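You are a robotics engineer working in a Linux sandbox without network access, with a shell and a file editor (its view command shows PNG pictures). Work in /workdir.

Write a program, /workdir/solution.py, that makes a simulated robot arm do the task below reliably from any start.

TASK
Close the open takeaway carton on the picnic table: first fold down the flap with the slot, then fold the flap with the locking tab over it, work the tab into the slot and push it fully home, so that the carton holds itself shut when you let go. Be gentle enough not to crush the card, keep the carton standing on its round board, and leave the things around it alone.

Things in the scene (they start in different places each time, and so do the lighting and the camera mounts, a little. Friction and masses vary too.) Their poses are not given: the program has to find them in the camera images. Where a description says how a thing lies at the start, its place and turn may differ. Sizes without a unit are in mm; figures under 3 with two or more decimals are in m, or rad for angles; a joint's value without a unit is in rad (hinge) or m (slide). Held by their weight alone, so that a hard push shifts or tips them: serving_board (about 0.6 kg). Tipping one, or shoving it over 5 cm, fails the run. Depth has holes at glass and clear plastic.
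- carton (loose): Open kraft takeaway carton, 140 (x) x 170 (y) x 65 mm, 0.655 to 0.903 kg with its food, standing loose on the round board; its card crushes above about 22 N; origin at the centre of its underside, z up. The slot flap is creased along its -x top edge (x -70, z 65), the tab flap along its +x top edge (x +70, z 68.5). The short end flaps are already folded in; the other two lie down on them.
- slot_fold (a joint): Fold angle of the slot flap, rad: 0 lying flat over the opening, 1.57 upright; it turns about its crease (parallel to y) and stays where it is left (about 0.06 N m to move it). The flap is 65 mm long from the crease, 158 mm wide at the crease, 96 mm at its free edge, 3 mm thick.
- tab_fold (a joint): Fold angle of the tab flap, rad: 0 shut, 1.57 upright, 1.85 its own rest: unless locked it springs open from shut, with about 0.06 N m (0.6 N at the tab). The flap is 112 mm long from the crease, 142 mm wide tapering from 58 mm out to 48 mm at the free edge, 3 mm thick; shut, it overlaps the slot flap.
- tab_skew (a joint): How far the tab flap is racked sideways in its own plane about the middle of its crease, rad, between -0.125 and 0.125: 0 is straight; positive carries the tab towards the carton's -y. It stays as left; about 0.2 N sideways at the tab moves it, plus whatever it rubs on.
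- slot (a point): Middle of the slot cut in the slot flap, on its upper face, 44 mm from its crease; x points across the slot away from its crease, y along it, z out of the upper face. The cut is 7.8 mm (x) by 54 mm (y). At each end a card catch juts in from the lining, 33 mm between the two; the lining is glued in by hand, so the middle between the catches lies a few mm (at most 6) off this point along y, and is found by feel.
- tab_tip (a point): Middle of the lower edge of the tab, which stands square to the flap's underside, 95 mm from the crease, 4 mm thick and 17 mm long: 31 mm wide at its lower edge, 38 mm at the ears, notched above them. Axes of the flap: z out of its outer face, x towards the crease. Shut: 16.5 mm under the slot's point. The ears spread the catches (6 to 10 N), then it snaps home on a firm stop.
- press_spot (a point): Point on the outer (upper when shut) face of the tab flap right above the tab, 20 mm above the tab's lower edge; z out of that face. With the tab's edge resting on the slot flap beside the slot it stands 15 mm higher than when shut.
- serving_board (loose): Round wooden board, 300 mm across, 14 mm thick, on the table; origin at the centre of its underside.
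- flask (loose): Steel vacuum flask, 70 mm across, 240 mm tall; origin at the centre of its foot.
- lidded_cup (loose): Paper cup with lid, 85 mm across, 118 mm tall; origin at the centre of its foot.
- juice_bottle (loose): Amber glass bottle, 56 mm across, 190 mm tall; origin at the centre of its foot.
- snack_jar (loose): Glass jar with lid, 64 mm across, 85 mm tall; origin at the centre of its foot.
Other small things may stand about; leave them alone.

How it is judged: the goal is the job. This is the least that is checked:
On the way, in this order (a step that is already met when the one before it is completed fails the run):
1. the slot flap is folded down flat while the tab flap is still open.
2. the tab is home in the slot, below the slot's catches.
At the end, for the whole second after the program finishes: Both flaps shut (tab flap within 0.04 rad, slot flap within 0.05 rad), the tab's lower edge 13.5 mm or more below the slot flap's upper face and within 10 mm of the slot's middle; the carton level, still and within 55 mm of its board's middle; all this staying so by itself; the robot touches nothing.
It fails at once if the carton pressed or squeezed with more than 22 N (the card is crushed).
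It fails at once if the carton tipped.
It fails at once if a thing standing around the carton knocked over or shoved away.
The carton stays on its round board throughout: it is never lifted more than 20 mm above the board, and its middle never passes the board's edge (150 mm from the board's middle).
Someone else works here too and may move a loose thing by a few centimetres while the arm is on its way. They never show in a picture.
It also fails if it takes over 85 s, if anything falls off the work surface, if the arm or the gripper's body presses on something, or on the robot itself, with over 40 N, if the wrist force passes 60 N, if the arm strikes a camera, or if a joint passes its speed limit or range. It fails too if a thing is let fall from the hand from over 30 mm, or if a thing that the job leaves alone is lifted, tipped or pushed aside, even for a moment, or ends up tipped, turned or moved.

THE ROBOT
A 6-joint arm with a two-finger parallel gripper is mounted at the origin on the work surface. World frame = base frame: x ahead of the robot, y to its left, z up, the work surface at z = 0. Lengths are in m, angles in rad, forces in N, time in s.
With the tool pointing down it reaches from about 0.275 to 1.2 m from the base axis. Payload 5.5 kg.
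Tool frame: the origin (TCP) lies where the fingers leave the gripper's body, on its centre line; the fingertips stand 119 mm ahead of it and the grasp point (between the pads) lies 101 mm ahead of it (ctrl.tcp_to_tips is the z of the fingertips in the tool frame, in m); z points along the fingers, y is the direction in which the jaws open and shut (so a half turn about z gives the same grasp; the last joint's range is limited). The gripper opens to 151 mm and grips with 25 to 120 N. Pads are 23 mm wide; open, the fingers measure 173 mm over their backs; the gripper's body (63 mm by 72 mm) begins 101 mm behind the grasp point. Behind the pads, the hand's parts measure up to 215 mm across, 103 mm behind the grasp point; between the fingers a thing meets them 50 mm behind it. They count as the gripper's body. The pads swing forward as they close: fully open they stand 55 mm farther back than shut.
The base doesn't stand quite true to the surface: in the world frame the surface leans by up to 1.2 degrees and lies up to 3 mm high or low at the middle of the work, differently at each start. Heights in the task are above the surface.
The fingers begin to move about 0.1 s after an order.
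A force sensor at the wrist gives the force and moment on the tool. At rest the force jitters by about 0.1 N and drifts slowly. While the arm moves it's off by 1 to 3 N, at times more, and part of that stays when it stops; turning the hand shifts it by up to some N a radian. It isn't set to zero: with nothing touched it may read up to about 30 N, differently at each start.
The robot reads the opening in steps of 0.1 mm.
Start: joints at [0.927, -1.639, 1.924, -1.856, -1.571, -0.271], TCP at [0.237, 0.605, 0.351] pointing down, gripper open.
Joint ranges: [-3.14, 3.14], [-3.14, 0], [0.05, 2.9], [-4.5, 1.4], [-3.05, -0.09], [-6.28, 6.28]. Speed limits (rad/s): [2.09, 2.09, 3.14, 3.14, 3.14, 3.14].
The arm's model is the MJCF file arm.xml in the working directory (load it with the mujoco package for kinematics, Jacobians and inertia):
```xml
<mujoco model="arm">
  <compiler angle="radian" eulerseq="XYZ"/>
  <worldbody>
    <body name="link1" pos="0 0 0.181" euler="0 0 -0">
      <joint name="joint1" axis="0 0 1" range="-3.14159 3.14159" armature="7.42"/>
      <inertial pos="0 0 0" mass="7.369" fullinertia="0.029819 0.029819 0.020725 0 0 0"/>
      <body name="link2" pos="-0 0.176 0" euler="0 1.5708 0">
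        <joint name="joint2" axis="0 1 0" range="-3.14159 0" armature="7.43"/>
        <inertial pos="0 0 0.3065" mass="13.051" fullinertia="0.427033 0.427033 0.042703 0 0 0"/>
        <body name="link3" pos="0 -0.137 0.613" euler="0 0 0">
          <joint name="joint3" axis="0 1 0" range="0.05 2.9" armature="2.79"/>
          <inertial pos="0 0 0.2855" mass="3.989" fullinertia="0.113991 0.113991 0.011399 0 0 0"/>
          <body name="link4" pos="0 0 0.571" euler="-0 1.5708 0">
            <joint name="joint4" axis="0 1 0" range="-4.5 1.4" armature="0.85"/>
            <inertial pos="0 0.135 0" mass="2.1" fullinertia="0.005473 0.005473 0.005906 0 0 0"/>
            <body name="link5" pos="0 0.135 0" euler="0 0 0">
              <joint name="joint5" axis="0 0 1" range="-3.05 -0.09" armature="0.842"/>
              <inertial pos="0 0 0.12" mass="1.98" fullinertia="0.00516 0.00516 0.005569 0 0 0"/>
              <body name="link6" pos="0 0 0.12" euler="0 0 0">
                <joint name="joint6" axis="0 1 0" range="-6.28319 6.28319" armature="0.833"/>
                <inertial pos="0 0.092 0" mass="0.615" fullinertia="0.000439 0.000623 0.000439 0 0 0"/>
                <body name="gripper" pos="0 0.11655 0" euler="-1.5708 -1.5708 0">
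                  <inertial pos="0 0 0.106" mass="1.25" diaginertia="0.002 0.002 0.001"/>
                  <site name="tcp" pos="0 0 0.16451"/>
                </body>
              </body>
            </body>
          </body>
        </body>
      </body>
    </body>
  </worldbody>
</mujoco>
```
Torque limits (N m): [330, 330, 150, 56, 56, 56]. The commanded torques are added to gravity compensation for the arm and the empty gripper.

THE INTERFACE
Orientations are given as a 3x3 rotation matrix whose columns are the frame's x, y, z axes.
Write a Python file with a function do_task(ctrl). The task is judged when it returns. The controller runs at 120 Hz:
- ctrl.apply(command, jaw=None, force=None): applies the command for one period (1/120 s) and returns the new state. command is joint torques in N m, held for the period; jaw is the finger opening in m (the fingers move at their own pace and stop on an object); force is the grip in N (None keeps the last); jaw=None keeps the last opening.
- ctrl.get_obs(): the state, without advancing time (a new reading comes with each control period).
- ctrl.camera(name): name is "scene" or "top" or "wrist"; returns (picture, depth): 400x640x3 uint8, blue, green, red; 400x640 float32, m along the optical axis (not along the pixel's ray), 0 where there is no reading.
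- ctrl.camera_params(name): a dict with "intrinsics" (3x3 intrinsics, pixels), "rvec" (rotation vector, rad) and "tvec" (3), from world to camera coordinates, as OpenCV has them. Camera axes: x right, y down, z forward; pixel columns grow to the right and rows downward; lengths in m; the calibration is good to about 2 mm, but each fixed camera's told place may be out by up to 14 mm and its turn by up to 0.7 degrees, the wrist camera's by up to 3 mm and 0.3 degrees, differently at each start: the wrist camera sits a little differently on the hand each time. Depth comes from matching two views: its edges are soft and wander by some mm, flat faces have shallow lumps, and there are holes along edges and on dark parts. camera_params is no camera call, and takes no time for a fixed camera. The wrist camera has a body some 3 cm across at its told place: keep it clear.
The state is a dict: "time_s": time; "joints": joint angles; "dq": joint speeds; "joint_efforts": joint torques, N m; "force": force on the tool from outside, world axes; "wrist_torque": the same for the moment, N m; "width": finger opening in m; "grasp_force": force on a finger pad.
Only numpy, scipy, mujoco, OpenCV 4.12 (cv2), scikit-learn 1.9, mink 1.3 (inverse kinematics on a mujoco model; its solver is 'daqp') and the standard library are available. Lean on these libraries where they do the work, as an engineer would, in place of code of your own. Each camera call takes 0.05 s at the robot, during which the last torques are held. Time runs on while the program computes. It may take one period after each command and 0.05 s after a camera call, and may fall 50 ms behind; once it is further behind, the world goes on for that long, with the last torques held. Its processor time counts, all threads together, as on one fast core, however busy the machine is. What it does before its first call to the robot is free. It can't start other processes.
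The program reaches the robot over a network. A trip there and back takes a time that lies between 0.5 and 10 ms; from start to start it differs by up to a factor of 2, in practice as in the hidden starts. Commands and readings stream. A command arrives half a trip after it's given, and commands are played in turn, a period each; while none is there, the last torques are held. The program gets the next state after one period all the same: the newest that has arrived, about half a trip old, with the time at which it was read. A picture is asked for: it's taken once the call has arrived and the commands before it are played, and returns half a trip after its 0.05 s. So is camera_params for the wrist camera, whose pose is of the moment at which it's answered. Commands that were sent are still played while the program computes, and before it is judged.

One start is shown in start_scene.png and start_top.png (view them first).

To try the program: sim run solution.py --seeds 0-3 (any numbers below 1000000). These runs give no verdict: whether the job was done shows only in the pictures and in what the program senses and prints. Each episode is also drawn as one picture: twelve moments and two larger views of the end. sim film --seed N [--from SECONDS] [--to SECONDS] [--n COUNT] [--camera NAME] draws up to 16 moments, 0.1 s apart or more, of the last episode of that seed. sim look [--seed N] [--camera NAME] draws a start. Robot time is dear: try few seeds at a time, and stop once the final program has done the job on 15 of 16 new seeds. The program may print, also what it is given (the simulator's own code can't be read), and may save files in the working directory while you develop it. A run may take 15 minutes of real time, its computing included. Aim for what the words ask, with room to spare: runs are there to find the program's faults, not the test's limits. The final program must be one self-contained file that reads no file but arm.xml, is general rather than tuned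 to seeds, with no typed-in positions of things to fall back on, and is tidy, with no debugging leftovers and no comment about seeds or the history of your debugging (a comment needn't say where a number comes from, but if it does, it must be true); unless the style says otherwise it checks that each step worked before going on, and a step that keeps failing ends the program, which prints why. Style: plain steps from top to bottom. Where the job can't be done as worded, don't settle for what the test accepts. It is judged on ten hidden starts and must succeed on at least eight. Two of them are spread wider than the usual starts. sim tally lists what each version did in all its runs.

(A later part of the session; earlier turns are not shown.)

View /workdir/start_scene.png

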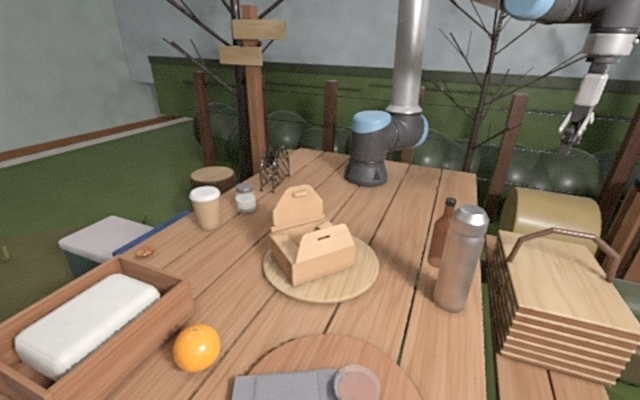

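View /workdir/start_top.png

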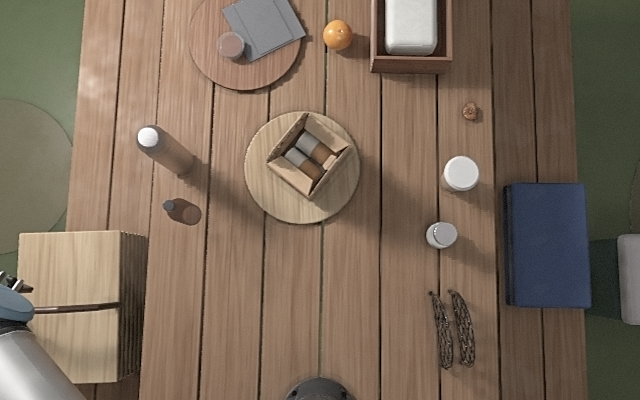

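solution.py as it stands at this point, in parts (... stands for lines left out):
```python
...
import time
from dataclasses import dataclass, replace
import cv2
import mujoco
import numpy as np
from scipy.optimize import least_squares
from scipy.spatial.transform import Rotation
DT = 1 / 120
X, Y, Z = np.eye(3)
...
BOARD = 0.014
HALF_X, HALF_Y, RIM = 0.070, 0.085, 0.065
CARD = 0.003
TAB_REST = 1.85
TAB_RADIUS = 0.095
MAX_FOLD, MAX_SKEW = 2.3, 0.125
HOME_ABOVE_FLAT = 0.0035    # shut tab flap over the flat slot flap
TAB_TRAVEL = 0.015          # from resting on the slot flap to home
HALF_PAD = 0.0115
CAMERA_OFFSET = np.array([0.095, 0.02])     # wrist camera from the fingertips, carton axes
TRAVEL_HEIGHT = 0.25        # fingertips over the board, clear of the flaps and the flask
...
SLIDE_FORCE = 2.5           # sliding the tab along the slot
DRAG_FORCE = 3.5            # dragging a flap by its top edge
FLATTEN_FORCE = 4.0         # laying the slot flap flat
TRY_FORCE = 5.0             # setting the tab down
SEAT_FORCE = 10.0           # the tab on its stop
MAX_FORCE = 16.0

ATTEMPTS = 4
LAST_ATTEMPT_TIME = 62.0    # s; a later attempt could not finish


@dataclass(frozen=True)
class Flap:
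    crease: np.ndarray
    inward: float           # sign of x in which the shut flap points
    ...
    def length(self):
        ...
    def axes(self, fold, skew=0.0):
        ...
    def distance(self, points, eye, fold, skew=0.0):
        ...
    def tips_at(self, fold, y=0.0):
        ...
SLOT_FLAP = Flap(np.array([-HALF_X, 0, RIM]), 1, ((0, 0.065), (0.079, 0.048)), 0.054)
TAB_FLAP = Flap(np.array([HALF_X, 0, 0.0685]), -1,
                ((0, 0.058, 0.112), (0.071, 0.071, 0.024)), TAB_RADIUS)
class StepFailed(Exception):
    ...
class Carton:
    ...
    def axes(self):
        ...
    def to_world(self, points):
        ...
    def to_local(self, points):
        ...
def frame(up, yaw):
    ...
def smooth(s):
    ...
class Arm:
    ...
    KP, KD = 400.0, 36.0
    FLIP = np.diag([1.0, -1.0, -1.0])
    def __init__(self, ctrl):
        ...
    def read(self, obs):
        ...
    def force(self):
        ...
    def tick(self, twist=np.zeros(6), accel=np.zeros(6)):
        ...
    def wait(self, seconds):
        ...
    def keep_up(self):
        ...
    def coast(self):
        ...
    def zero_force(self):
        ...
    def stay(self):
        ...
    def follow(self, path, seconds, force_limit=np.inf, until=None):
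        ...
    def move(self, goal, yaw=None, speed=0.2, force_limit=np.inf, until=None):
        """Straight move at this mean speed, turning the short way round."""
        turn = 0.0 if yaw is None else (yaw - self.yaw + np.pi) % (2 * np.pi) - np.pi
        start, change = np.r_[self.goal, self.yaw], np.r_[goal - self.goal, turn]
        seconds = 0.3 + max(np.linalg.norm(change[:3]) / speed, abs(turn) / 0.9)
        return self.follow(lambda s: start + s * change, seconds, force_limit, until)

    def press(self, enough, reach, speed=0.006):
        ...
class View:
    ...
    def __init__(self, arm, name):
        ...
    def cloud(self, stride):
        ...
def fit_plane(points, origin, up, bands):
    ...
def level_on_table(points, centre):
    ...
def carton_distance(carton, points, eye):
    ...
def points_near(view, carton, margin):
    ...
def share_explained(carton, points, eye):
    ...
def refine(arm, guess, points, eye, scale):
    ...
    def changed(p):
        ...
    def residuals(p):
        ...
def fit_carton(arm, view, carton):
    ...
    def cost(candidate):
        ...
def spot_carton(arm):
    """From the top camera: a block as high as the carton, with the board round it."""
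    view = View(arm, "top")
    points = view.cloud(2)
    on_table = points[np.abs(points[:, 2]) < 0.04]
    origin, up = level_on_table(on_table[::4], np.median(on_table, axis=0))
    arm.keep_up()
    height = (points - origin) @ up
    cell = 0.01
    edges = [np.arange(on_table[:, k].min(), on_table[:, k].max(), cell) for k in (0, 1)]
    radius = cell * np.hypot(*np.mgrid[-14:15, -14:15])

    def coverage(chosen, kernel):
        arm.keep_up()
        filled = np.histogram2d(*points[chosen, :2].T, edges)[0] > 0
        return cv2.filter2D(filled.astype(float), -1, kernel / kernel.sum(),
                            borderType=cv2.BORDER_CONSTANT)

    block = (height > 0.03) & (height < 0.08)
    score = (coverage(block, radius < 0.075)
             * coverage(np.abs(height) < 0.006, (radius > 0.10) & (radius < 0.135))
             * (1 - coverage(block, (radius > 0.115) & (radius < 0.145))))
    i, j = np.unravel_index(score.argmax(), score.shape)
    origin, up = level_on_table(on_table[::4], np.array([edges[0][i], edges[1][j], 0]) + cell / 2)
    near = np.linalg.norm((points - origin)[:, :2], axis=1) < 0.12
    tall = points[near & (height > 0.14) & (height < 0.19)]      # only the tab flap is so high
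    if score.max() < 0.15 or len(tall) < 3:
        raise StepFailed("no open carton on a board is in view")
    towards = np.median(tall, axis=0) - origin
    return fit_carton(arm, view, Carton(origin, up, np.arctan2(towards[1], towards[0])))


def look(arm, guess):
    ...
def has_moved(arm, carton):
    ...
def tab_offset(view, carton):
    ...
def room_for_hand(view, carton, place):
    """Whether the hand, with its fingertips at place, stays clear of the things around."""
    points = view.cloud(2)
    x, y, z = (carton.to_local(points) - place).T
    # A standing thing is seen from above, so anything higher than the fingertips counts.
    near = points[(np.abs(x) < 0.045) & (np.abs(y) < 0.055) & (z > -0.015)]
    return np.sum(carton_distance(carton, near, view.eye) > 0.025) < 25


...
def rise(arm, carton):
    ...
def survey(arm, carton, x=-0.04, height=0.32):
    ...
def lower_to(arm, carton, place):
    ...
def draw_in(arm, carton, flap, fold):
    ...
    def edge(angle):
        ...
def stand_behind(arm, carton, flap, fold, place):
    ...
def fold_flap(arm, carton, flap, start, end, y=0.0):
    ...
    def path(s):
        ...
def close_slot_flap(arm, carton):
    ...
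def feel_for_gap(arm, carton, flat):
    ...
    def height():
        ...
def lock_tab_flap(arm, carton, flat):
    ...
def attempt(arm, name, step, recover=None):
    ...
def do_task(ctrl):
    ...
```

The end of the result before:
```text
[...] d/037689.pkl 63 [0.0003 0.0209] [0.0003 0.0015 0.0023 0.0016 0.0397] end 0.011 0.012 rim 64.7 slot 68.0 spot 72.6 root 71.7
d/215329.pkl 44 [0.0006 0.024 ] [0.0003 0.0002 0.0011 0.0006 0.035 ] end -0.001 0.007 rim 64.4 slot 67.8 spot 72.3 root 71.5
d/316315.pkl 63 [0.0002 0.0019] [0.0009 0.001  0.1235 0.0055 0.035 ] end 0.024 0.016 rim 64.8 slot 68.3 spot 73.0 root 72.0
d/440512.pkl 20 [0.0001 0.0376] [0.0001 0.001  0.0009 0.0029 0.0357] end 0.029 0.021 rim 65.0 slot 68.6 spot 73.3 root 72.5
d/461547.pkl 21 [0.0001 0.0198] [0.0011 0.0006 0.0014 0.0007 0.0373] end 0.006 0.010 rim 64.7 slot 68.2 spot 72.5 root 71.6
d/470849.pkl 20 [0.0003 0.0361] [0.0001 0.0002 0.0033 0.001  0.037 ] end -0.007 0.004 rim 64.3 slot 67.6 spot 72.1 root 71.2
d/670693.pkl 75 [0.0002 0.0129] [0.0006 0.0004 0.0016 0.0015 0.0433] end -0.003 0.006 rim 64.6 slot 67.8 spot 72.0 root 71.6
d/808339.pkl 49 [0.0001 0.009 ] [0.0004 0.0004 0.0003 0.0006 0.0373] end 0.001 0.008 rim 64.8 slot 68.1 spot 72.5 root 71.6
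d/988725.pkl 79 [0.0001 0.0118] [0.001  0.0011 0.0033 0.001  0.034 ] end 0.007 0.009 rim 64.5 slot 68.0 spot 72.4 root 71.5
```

```bash
cd /workdir; sed -i 's/(np.abs(x) < 0.045) & (np.abs(y) < 0.055)/(np.abs(x) < 0.035) \& (np.abs(y) < 0.047)/' solution.py; cat solution.py dbg.py > dev.py; sim run dev.py --seeds 8
cat dev.py - > dev2.py <<'E'
_room=room_for_hand; _seen=set()
def room_for_hand(v,c,p):
    k=p[0]>0; r=_room(v,c,p) and k in _seen; _seen.add(k); return r
_fg=feel_for_gap
def feel_for_gap(*a):
    _fg(*a)
    if 'g' not in _seen: _seen.add('g'); raise StepFailed('forced')
LAST_ATTEMPT_TIME=70
E
sim run dev2.py --seeds 11
```

```text
seed 8: ran (44.26 s)
  peaks (forces smoothed over 0.04 s; joint_speed as a share of its limit): {'wrist_N': 10.8, 'joint_speed': 0.54}
  printed:
      t=0.4 fit [543.2 173.2  14.5] yaw 2.142 slot 1.269 tab 1.705 skew 0.072 m 0.97
      t=4.0 fit [540.1 179.   16.9] yaw 2.138 slot 1.370 tab 1.677 skew 0.011 m 0.96
      t=7.9 fit [538.  180.4  15.8] yaw 2.146 slot 1.357 tab 1.677 skew 0.011 m 0.99
      t=14.6 press [-28.2  -0.2  75.6] [-28.   -0.1  64. ] peak before end 0.9
      t=17.2 fit [540.6 178.2  16.5] yaw 2.133 slot -0.008 tab 1.690 skew -0.014 m 0.96
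      t=18.2 fit [539.7 178.6  17. ] yaw 2.131 slot -0.010 tab 1.681 skew 0.013 m 0.97
      t=19.0 fit [540.4 178.5  16.6] yaw 2.133 slot -0.008 tab 1.685 skew -0.006 m 0.97
      tab y 0.5
      t=22.0 fit [537.2 178.1  16.6] yaw 2.141 slot -0.016 tab 1.677 skew 0.019 m 0.98
      t=28.7 press [-10.7   0.3  93.3] [-10.9   0.4  82.9] peak before end 1.0
      t=39.7 press [-11.3   4.6  80. ] [-11.2   4.9  67.4] peak before end 7.4
      t=42.8 fit [540.  178.3  16.3] yaw 2.146 slot -0.009 tab 0.002 skew -0.014 m 1.00
    The carton holds itself shut (tab flap at 0.002 rad).
    log 649637
seed 8 drawn, picture: /workdir/pics/film_13_8.png
1 run
seed 11: ran (72.88 s, 0.07 s of it while the program computed)
  peaks (forces smoothed over 0.04 s; joint_speed as a share of its limit): {'wrist_N': 10.06, 'joint_speed': 0.57}
  printed:
      t=0.4 fit [509.2 -59.4  12.8] yaw 1.227 slot 1.886 tab 1.739 skew 0.000 m 0.97
      t=4.5 fit [524.4 -62.9  12.2] yaw 1.236 slot 1.874 tab 1.758 skew 0.028 m 0.96
      t=5.3 fit [524.5 -63.7  12.1] yaw 1.228 slot 1.851 tab 1.765 skew 0.016 m 0.96
      t=9.2 fit [523.8 -62.3  11.7] yaw 1.232 slot 1.867 tab 1.765 skew 0.016 m 0.99
      t=12.8 press [-88.   -0.  137.5] [-8.800e+01  1.000e-01  1.262e+02] peak before end 0.1
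    Trying to fold the slot flap: there was no room behind the flap.
      t=17.0 fit [523.7 -62.5  12.2] yaw 1.234 slot 1.363 tab 1.756 skew 0.037 m 0.96
      t=21.0 fit [525.  -61.8  11.7] yaw 1.228 slot 1.320 tab 1.756 skew 0.037 m 1.00
      t=27.1 press [-28.2  -0.2  75.7] [-27.9  -0.   67.6] peak before end 1.4
      t=29.7 fit [524.2 -62.3  11.9] yaw 1.239 slot -0.006 tab 1.757 skew 0.025 m 0.97
      t=30.6 fit [524.4 -63.5  12.2] yaw 1.235 slot -0.001 tab 1.766 skew 0.025 m 0.97
      t=31.5 fit [524.4 -63.   12. ] yaw 1.233 slot -0.004 tab 1.759 skew 0.024 m 0.97
      tab y -2.2
      t=34.1 fit [523.4 -61.3  12.3] yaw 1.240 slot -0.058 tab 1.744 skew 0.059 m 0.93
      t=37.5 press [ 91.   -0.  188.5] [ 9.120e+01 -1.000e-01  1.783e+02] peak before end 0.0
    Trying to lock the tab flap: there was no room behind the flap.
      t=42.0 fit [524.3 -63.   12.2] yaw 1.234 slot -0.003 tab 1.296 skew 0.044 m 0.96
      t=42.9 fit [524.9 -62.7  11.9] yaw 1.238 slot -0.005 tab 1.291 skew 0.020 m 0.95
      tab y -2.2
      t=45.9 fit [523.5 -62.1  12.2] yaw 1.231 slot -0.014 tab 1.300 skew 0.028 m 0.98
      t=51.1 press [-9.9 -2.2 93.1] [-10.8  -2.2  87.2] peak before end 1.1
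    Trying to lock the tab flap: forced.
      t=56.8 fit [524.1 -63.5  12.1] yaw 1.231 slot 0.007 tab 0.555 skew -0.044 m 0.96
      t=57.9 fit [524.4 -63.3  11.7] yaw 1.233 slot 0.003 tab 0.553 skew -0.056 m 0.98
      t=61.1 fit [524.1 -62.3  12. ] yaw 1.232 slot 0.004 tab 0.552 skew -0.044 m 0.98
      t=66.0 press [-9.9  5.4 93.1] [-11.    5.4  82.2] peak before end 1.4
      t=68.3 press [-11.    5.4  82.2] [-10.5   5.8  71.2] peak before end 7.0
      t=71.3 fit [524.4 -62.4  11.8] yaw 1.230 slot 0.001 tab 0.010 skew -0.036 m 1.00
    The carton holds itself shut (tab flap at 0.010 rad).
    log 808339
seed 11 drawn, picture: /workdir/pics/film_14_11.png
1 run
```

```bash
cd /workdir; sed -i 's|abs(turn) / 0.9|abs(turn) / 0.75|; s|# s; a later attempt could not finish|# s; leaves time for the attempt to finish|; s|"""From the top camera: a block|"""Find it with the top camera: a block|' solution.py; sed -n '1,/-- seeing/p' solution.py; awk 'length>100' solution.py; sim run solution.py --seeds 100-107
```

```text
"""Close a takeaway carton with the tips of the shut fingers.

The carton is found by fitting its known shape to depth pictures. The hand points
down throughout, with its camera on the side of the tab flap's crease. It folds
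each flap along the flap's own arc, slides the tab along the slot under a light
load until it drops between the catches, and presses it home with a capped force.
"""
import time
from dataclasses import dataclass, replace

import cv2
import mujoco
import numpy as np
from scipy.optimize import least_squares
from scipy.spatial.transform import Rotation

DT = 1 / 120
X, Y, Z = np.eye(3)

# The carton, in its own frame (m). An outline is (distances from crease, half widths).
BOARD = 0.014
HALF_X, HALF_Y, RIM = 0.070, 0.085, 0.065
CARD = 0.003
TAB_REST = 1.85
TAB_RADIUS = 0.095
MAX_FOLD, MAX_SKEW = 2.3, 0.125
HOME_ABOVE_FLAT = 0.0035    # shut tab flap over the flat slot flap
TAB_TRAVEL = 0.015          # from resting on the slot flap to home

HALF_PAD = 0.0115
CAMERA_OFFSET = np.array([0.095, 0.02])     # wrist camera from the fingertips, carton axes
TRAVEL_HEIGHT = 0.25        # fingertips over the board, clear of the flaps and the flask

# Downward forces (N); the card crushes at about 22.
SLIDE_FORCE = 2.5           # sliding the tab along the slot
DRAG_FORCE = 3.5            # dragging a flap by its top edge
FLATTEN_FORCE = 4.0         # laying the slot flap flat
TRY_FORCE = 5.0             # setting the tab down
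SEAT_FORCE = 10.0           # the tab on its stop
MAX_FORCE = 16.0

ATTEMPTS = 4
LAST_ATTEMPT_TIME = 62.0    # s; leaves time for the attempt to finish


@dataclass(frozen=True)
class Flap:
    crease: np.ndarray
    inward: float           # sign of x in which the shut flap points
    outline: tuple
    push_radius: float      # where the fingertips push, from the crease

    @property
    def length(self):
        return self.outline[0][-1]

    def axes(self, fold, skew=0.0):
        """Rows: away from the crease, sideways, out of the outer face."""
        along = self.inward * np.cos(fold) * X + np.sin(fold) * Z
        out = -self.inward * np.sin(fold) * X + np.cos(fold) * Z
        c, s = np.cos(skew), np.sin(skew)
        return np.array([c * along - s * Y, s * along + c * Y, out])

    def distance(self, points, eye, fold, skew=0.0):
        """Distance of points from the face of the flap that is seen from eye."""
        axes = self.axes(fold, skew)
        r, side, out = axes @ (points - self.crease).T
        face = CARD * np.clip(0.5 + axes[2] @ (eye - self.crease) / 0.04, 0, 1)
        beyond = np.maximum(np.abs(side) - np.interp(r, *self.outline),
                            np.maximum(-r, r - self.length))
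        return np.hypot(out - face, np.maximum(beyond, 0))

    def tips_at(self, fold, y=0.0):
        """Where the fingertips stand when they hold the flap at this fold angle."""
        along, _, out = self.axes(fold)
        corner = self.crease + self.push_radius * along + CARD * out
        if fold > np.pi / 2:    # leaning outward, the free edge meets the pads' side
            corner += (self.length - self.push_radius) * (along - Z)
        return corner - self.inward * HALF_PAD * X + y * Y


SLOT_FLAP = Flap(np.array([-HALF_X, 0, RIM]), 1, ((0, 0.065), (0.079, 0.048)), 0.054)
TAB_FLAP = Flap(np.array([HALF_X, 0, 0.0685]), -1,
                ((0, 0.058, 0.112), (0.071, 0.071, 0.024)), TAB_RADIUS)


class StepFailed(Exception):
    """A step did not have the effect it should."""


@dataclass(frozen=True)
class Carton:
    origin: np.ndarray
    up: np.ndarray
    yaw: float
    slot_fold: float = 1.7
    tab_fold: float = TAB_REST
    tab_skew: float = 0.0
    match: float = 0.0      # share of the depth points that the fit explains

    @property
    def axes(self):
        return frame(self.up, self.yaw)

    def to_world(self, points):
        return self.origin + points @ self.axes.T

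    def to_local(self, points):
        return (points - self.origin) @ self.axes


def frame(up, yaw):
    """Rotation matrix with z along up and x heading towards yaw."""
    z = up / np.linalg.norm(up)
    x = np.array([np.cos(yaw), np.sin(yaw), 0])
    x -= (x @ z) * z
    x /= np.linalg.norm(x)
    return np.column_stack([x, np.cross(z, x), z])


def smooth(s):
    """Minimum-jerk progress from 0 to 1."""
    s = min(max(s, 0.0), 1.0)
    return s ** 3 * (10 - 15 * s + 6 * s * s)


# ---------------------------------------------------------------- the arm

class Arm:
    """Cartesian torque control of the fingertips, with the hand pointing down."""

    KP, KD = 400.0, 36.0
    FLIP = np.diag([1.0, -1.0, -1.0])

    def __init__(self, ctrl):
        self.model = mujoco.MjModel.from_xml_path("arm.xml")
        self.data = mujoco.MjData(self.model)
        self.ctrl = ctrl
        self.model.site_pos[0, 2] += ctrl.tcp_to_tips
        self.jacobian = np.zeros((6, 6))
        obs = ctrl.get_obs()
        self.raw_force = np.array(obs["force"])
        self.force_zero = self.raw_force.copy()
        self.read(obs)
        self.goal = self.tips.copy()
        self.yaw = np.arctan2(self.rotation[1, 0], self.rotation[0, 0])
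        self.load = None    # (downward force, damping) in place of height control

    def read(self, obs):
        self.data.qpos[:] = obs["joints"]
        self.data.qvel[:] = obs["dq"]
        mujoco.mj_forward(self.model, self.data)
        mujoco.mj_jacSite(self.model, self.data, self.jacobian[:3], self.jacobian[3:], 0)
        self.tips = self.data.site_xpos[0].copy()
        self.rotation = self.data.site_xmat[0].reshape(3, 3).copy()
        self.twist = self.jacobian @ self.data.qvel
        self.raw_force += 0.25 * (obs["force"] - self.raw_force)
        self.time = obs["time_s"]
        self.last_read = time.process_time()

    @property
    def force(self):
        return self.raw_force - self.force_zero

    def tick(self, twist=np.zeros(6), accel=np.zeros(6)):
        """One control period towards the goal pose."""
        turn = frame(Z, self.yaw) @ self.FLIP @ self.rotation.T
        error = np.r_[self.goal - self.tips, Rotation.from_matrix(turn).as_rotvec()]
        accel = accel + self.KP * error + self.KD * (twist - self.twist)
        response = np.zeros((6, 6))
        mujoco.mj_solveM(self.model, self.data, response, self.jacobian)
        inertia = np.linalg.inv(response @ self.jacobian.T)
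        wrench = inertia @ accel
        if self.load:       # leave the height free, without disturbing the other five axes
            force, damping = self.load
            drag = damping * (twist[2] - self.twist[2])
            wrench += inertia[2] / inertia[2, 2] * (drag - wrench[2])
            wrench[2] -= force
        self.read(self.ctrl.apply(self.jacobian.T @ wrench, jaw=0.0))

    def wait(self, seconds):
        for _ in range(round(seconds / DT)):
            self.tick()

    def keep_up(self):
        """Called during long computations, so that the arm stays under control."""
        if time.process_time() - self.last_read > 0.5 * DT:
            self.tick()

    def coast(self):
        """Leave a torque that is safe to hold while a picture is taken."""
        self.read(self.ctrl.apply(np.zeros(6)))

    def zero_force(self):
        self.wait(0.1)
        readings = []
        for _ in range(15):
            self.tick()
            readings.append(self.raw_force.copy())
        self.force_zero = np.mean(readings, axis=0)

    def stay(self):
        """Ease off any load and hold the present position."""
        if self.load:
            force, damping = self.load
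            for share in np.linspace(1, 0, 30):
                self.load = (share * force, damping)
                self.tick()
        self.goal, self.load = self.tips.copy(), None

    def follow(self, path, seconds, force_limit=np.inf, until=None):
        """Follow path(s) -> (x, y, z, yaw) for s from 0 to 1; True if until() ended it."""
        steps = max(round(seconds / DT), 1)
        before = now = path(0.0)
        for i in range(steps + 1):
            after = path(smooth((i + 1) / steps))
            self.goal, self.yaw = now[:3], now[3]
            speed, accel = (after - before) / (2 * DT), (after - 2 * now + before) / DT ** 2
            self.tick(np.r_[speed[:3], speed[3] * Z], np.r_[accel[:3], accel[3] * Z])
            before, now = now, after
            force = np.linalg.norm(self.force)
            if force > force_limit:
                self.stay()
                raise StepFailed(f"the fingers met an unexpected force of {force:.1f} N")
            if until and until():
                return True
        return False

    def move(self, goal, yaw=None, speed=0.2, force_limit=np.inf, until=None):
        """Straight move at this mean speed, turning the short way round."""
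        turn = 0.0 if yaw is None else (yaw - self.yaw + np.pi) % (2 * np.pi) - np.pi
        start, change = np.r_[self.goal, self.yaw], np.r_[goal - self.goal, turn]
        seconds = 0.3 + max(np.linalg.norm(change[:3]) / speed, abs(turn) / 0.75)
        return self.follow(lambda s: start + s * change, seconds, force_limit, until)

    def press(self, enough, reach, speed=0.006):
        """Creep down on a stiff spring until enough(force); the load is left on."""
        stiffness, damping = 6000.0, 480.0
        level = self.tips[2] - (self.load[0] / stiffness if self.load else 0.0)
        for _ in range(round(reach / speed / DT)):
            level -= speed * DT
            spring = stiffness * (self.tips[2] - level)
            self.load = (spring, damping)
            self.tick(np.r_[-speed * Z, 0, 0, 0])
            felt = self.force[2]
            if enough(felt):
                self.load = (min(spring, felt), damping)
                return
            if max(spring, np.linalg.norm(self.force)) > MAX_FORCE:
                self.stay()
                raise StepFailed(f"the flap does not give under {felt:.1f} N")
        self.stay()
        raise StepFailed("the fingers met no flap to press on")


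# ---------------------------------------------------------------- seeing
seed 100: ran (41.38 s)
  peaks (forces smoothed over 0.04 s; joint_speed as a share of its limit): {'wrist_N': 10.11, 'joint_speed': 0.7}
  printed:
    The carton holds itself shut (tab flap at 0.014 rad).
seed 101: ran (40.58 s)
  peaks (forces smoothed over 0.04 s; joint_speed as a share of its limit): {'wrist_N': 10.57, 'joint_speed': 0.47}
  printed:
    The carton holds itself shut (tab flap at 0.015 rad).
seed 102: ran (44.01 s)
  peaks (forces smoothed over 0.04 s; joint_speed as a share of its limit): {'wrist_N': 9.88, 'joint_speed': 0.64}
  printed:
    The carton holds itself shut (tab flap at 0.018 rad).
seed 103: ran (40.2 s)
  peaks (forces smoothed over 0.04 s; joint_speed as a share of its limit): {'wrist_N': 10.34, 'joint_speed': 0.54}
  printed:
    The carton holds itself shut (tab flap at 0.011 rad).
seed 104: ran (46.58 s)
  peaks (forces smoothed over 0.04 s; joint_speed as a share of its limit): {'wrist_N': 10.57, 'joint_speed': 0.39}
  printed:
    The carton holds itself shut (tab flap at 0.009 rad).
seed 105: ran (39.26 s)
  peaks (forces smoothed over 0.04 s; joint_speed as a share of its limit): {'wrist_N': 10.37, 'joint_speed': 0.43}
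  printed:
    The carton holds itself shut (tab flap at 0.011 rad).
seed 106: ran (37.88 s)
  peaks (forces smoothed over 0.04 s; joint_speed as a share of its limit): {'wrist_N': 10.0, 'joint_speed': 0.55}
  printed:
    The carton holds itself shut (tab flap at 0.013 rad).
seed 107: ran (37.72 s)
  peaks (forces smoothed over 0.04 s; joint_speed as a share of its limit): {'wrist_N': 10.35, 'joint_speed': 0.59}
  printed:
    The carton holds itself shut (tab flap at 0.014 rad).
seed 100 drawn, picture: /workdir/pics/film_22_100.png
seed 101 drawn, picture: /workdir/pics/film_22_101.png
seed 102 drawn, picture: /workdir/pics/film_22_102.png
seed 103 drawn, picture: /workdir/pics/film_22_103.png
seed 104 drawn, picture: /workdir/pics/film_22_104.png
seed 105 drawn, picture: /workdir/pics/film_22_105.png
seed 106 drawn, picture: /workdir/pics/film_22_106.png
seed 107 drawn, picture: /workdir/pics/film_22_107.png
8 run
```

```bash
cd /workdir; sim run solution.py --seeds 108-115 | grep -v drawn; python -c "
import cv2,glob,numpy as np
for n,r in(('a.png',range(100,108)),('m.png',range(108,116))):
  T=[]
  for s in r:
    i=cv2.imread(glob.glob(f'pics/film_*_{s}.png')[0]);t=np.hstack([np.vstack([i[:225,:300],i[450:675,900:]]),i[675:1125,:600]]);cv2.putText(t,str(s),(820,30),0,1,(0,255,255),2);T.append(t)
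  cv2.imwrite(n,np.vstack([np.hstack(T[k:k+2]) for k in range(0,8,2)]))
"; sim tally
```

View /workdir/a.png

View /workdir/m.png

```text
seed 108: ran (38.47 s)
  peaks (forces smoothed over 0.04 s; joint_speed as a share of its limit): {'wrist_N': 10.52, 'joint_speed': 0.52}
  printed:
    The carton holds itself shut (tab flap at 0.015 rad).
seed 109: ran (43.23 s)
  peaks (forces smoothed over 0.04 s; joint_speed as a share of its limit): {'wrist_N': 10.2, 'joint_speed': 0.28}
  printed:
    The carton holds itself shut (tab flap at 0.011 rad).
seed 110: ran (39.15 s)
  peaks (forces smoothed over 0.04 s; joint_speed as a share of its limit): {'wrist_N': 10.44, 'joint_speed': 0.56}
  printed:
    The carton holds itself shut (tab flap at 0.013 rad).
seed 111: ran (38.9 s)
  peaks (forces smoothed over 0.04 s; joint_speed as a share of its limit): {'wrist_N': 10.1, 'joint_speed': 0.75}
  printed:
    The carton holds itself shut (tab flap at 0.012 rad).
seed 112: ran (45.31 s)
  peaks (forces smoothed over 0.04 s; joint_speed as a share of its limit): {'wrist_N': 10.2, 'joint_speed': 0.45}
  printed:
    The carton holds itself shut (tab flap at 0.007 rad).
seed 113: ran (38.22 s)
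  peaks (forces smoothed over 0.04 s; joint_speed as a share of its limit): {'wrist_N': 10.09, 'joint_speed': 0.66}
  printed:
    The carton holds itself shut (tab flap at 0.016 rad).
seed 114: ran (42.41 s)
  peaks (forces smoothed over 0.04 s; joint_speed as a share of its limit): {'wrist_N': 10.18, 'joint_speed': 0.71}
  printed:
    The carton holds itself shut (tab flap at 0.013 rad).
seed 115: ran (35.59 s)
  peaks (forces smoothed over 0.04 s; joint_speed as a share of its limit): {'wrist_N': 10.41, 'joint_speed': 0.58}
  printed:
    The carton holds itself shut (tab flap at 0.018 rad).
8 run
version 1, p1.py: 1 runs, on seeds 0; peak wrist force 2 N, highest fall 0 mm, largest shift of a thing to be left alone 0 mm
version 2, dev.py: 1 runs, on seeds 1; peak wrist force 15 N, highest fall 0 mm, largest shift of a thing to be left alone 0 mm
version 3, dev.py: 4 runs, on seeds 2-5; peak wrist force 11 N, highest fall 0 mm, largest shift of a thing to be left alone 0 mm
version 4, dev.py: 6 runs, on seeds 6-11; peak wrist force 72 N, highest fall 0 mm, largest shift of a thing to be left alone 0 mm
version 5, dev.py: 1 runs, on seeds 8; peak wrist force 11 N, highest fall 0 mm, largest shift of a thing to be left alone 0 mm
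version 6, dev2.py: 1 runs, on seeds 11; peak wrist force 10 N, highest fall 0 mm, largest shift of a thing to be left alone 0 mm
version 7, solution.py as it stands: 16 runs, on seeds 100-115; peak wrist force 11 N, highest fall 0 mm, largest shift of a thing to be left alone 0 mm
```

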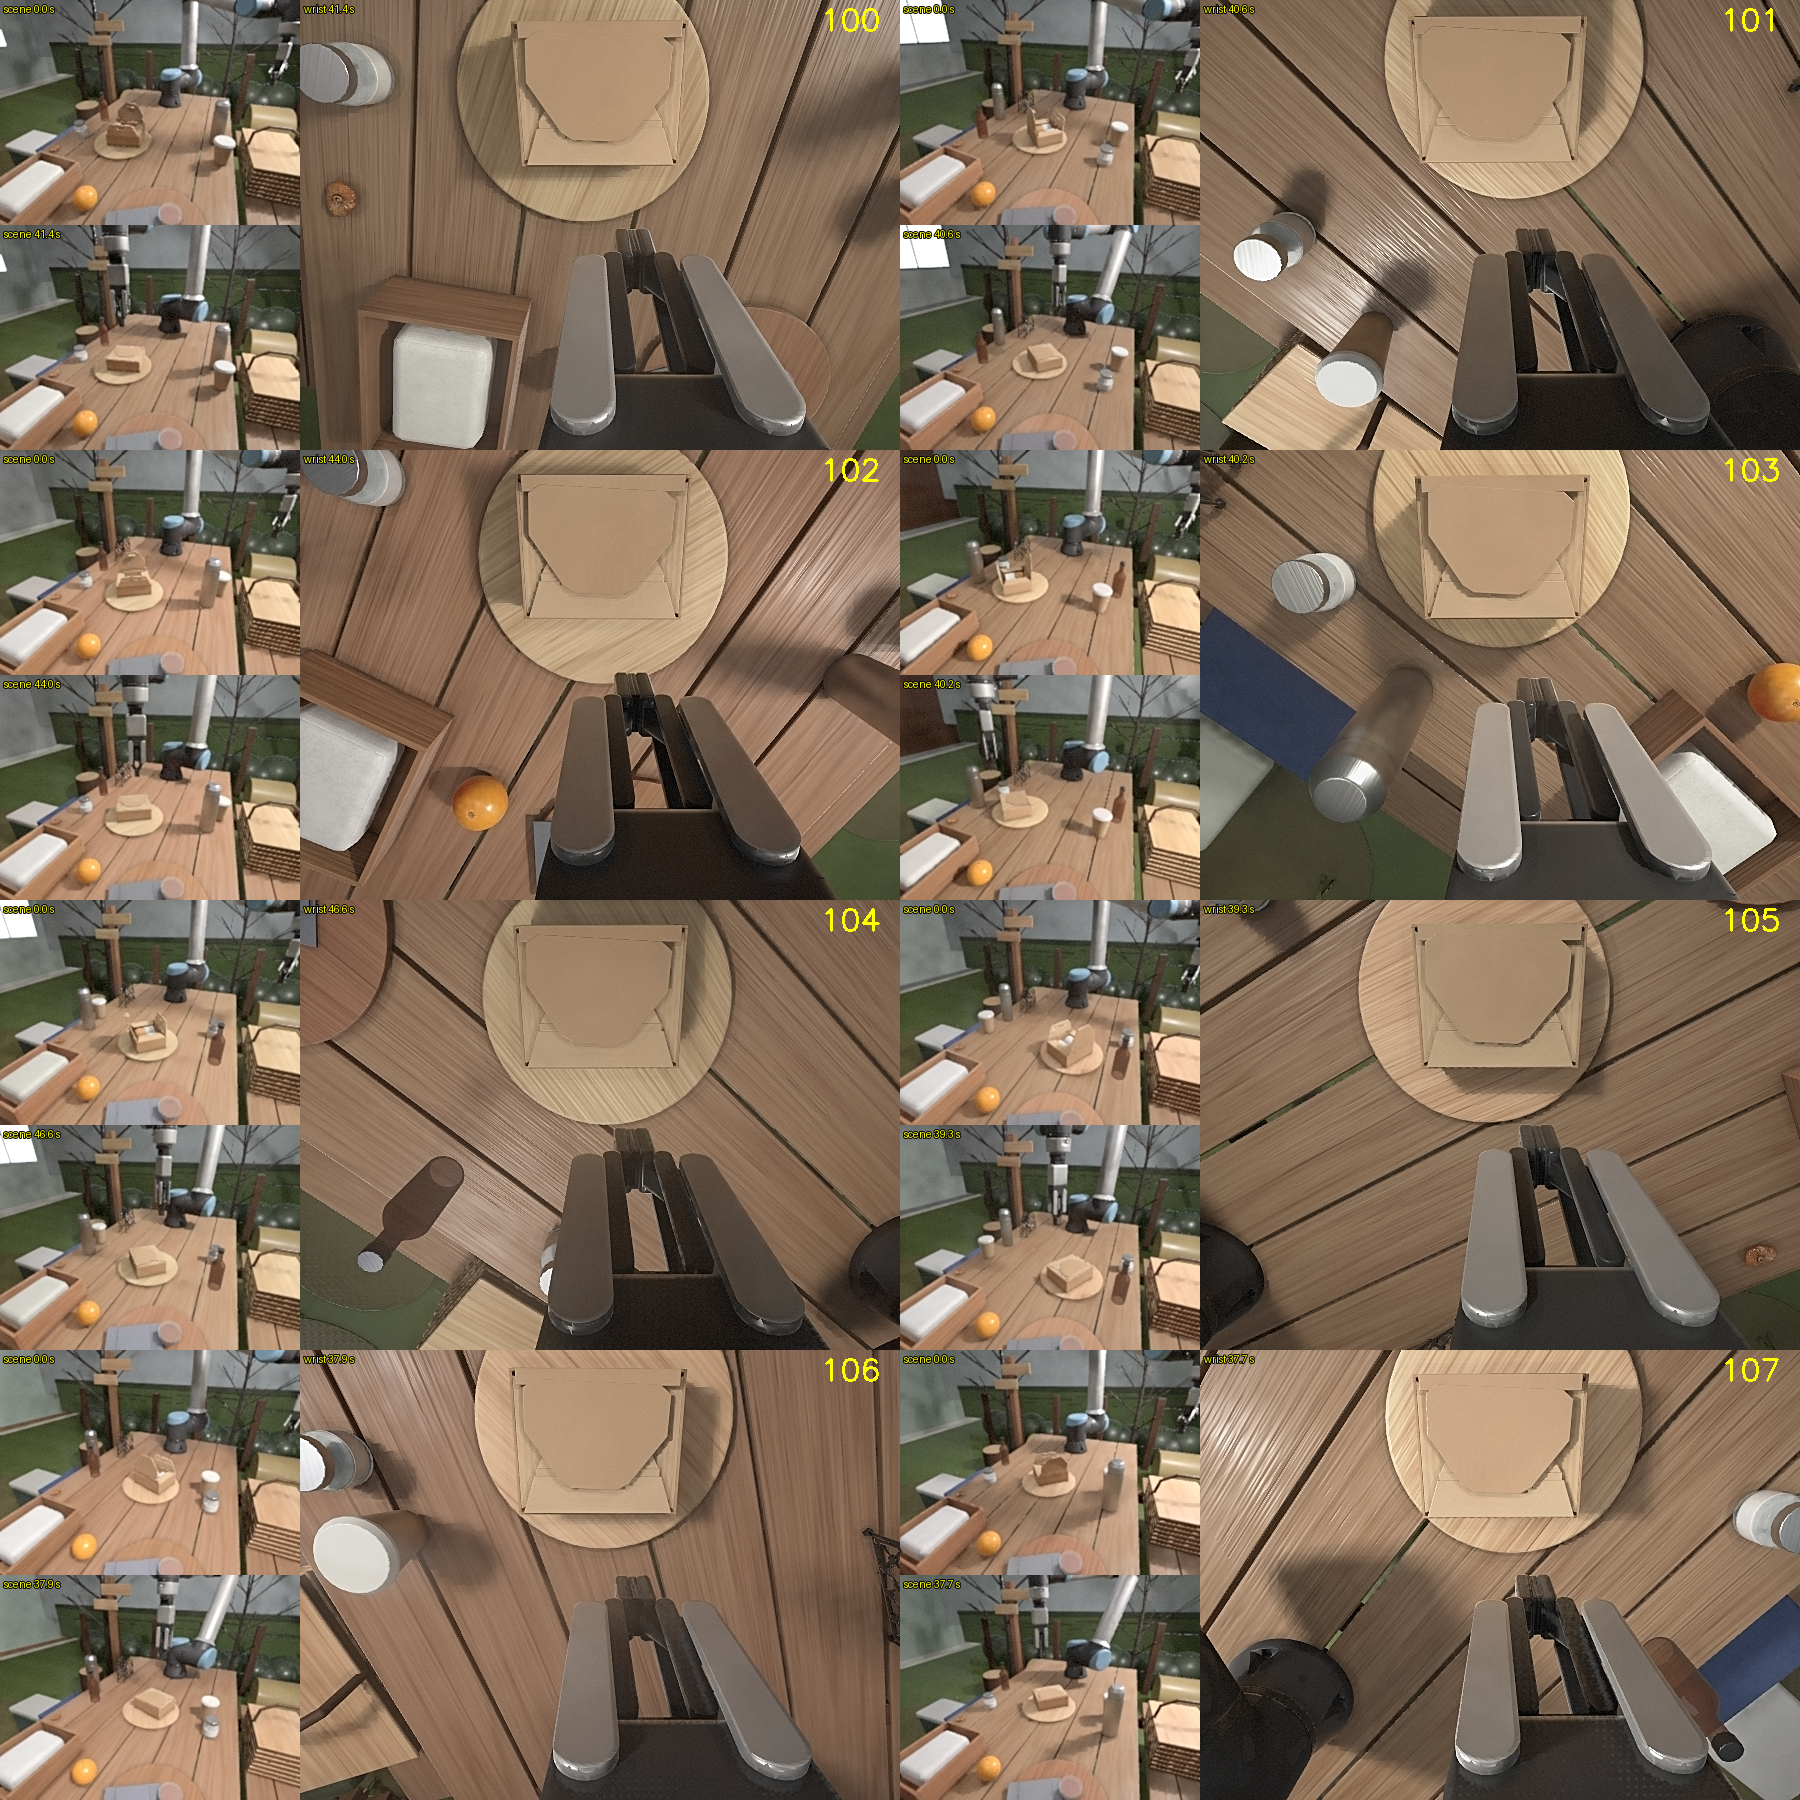

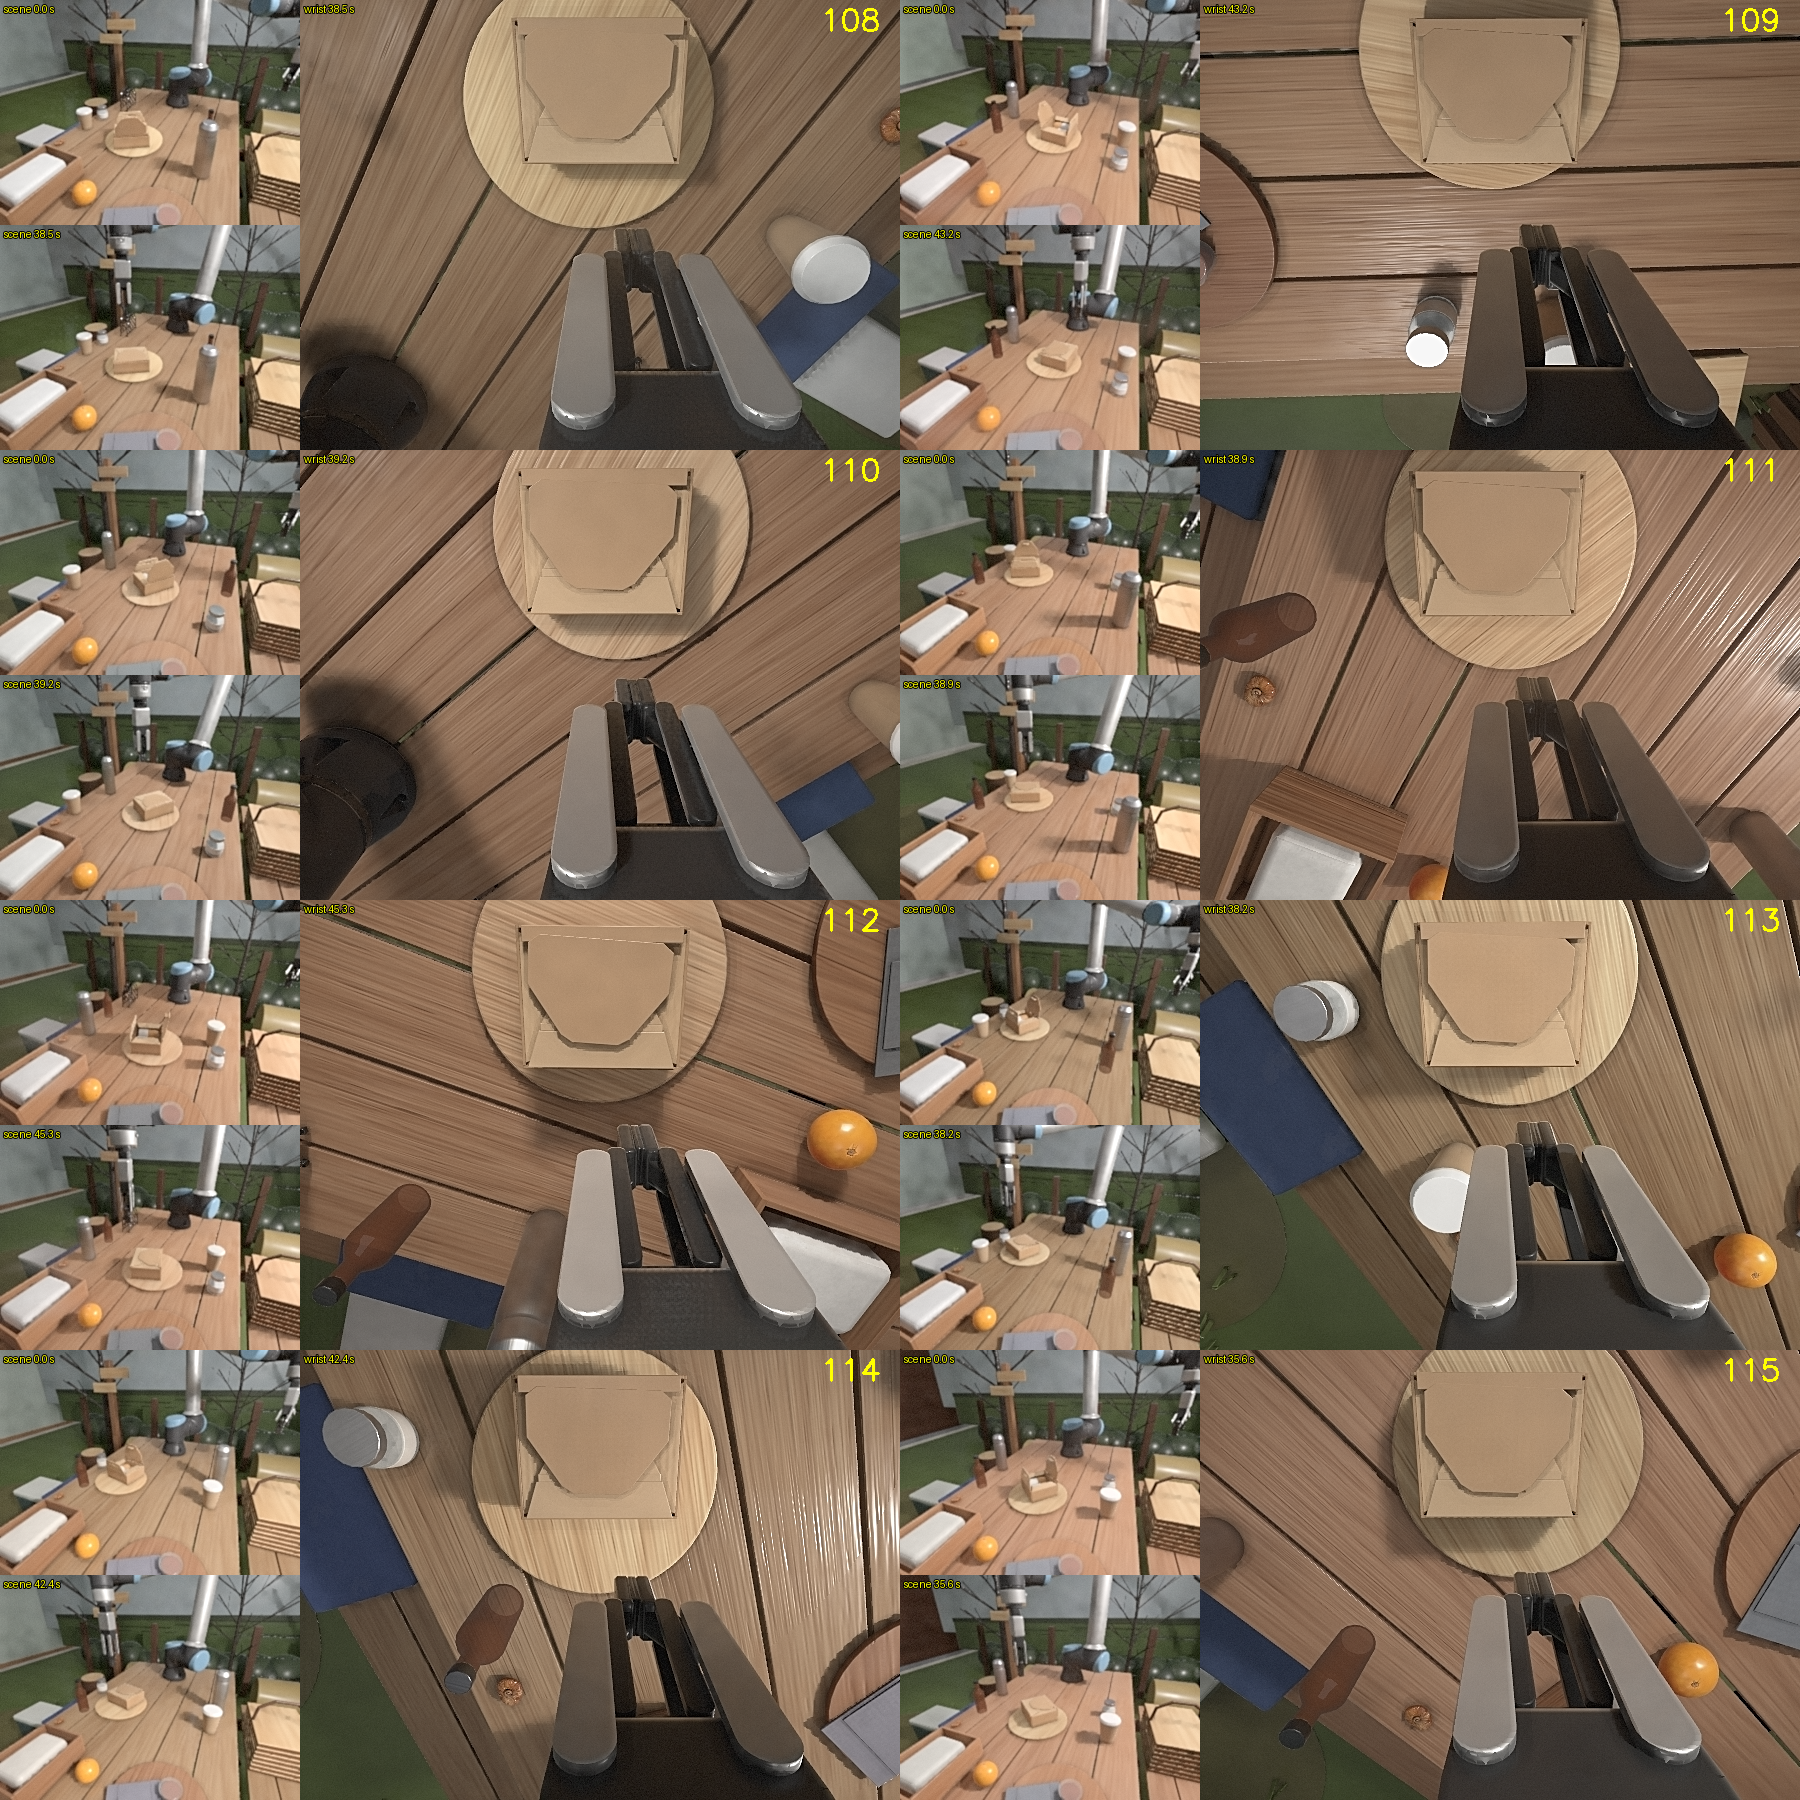

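```bash
cd /workdir; rm -rf d __pycache__ a[1-6].py an.py dbg.py dev.py dev2.py head.py tail0.py off.py p1.py u.py a.png b.png m.png; ls; grep -niE 'seed|pickle|debug|open\(' solution.py; sim tally | tail -1
```

```text
arm.xml
pics
solution.py
start_scene.png
start_top.png
version 7, solution.py as it stands: 16 runs, on seeds 100-115; peak wrist force 11 N, highest fall 0 mm, largest shift of a thing to be left alone 0 mm
```

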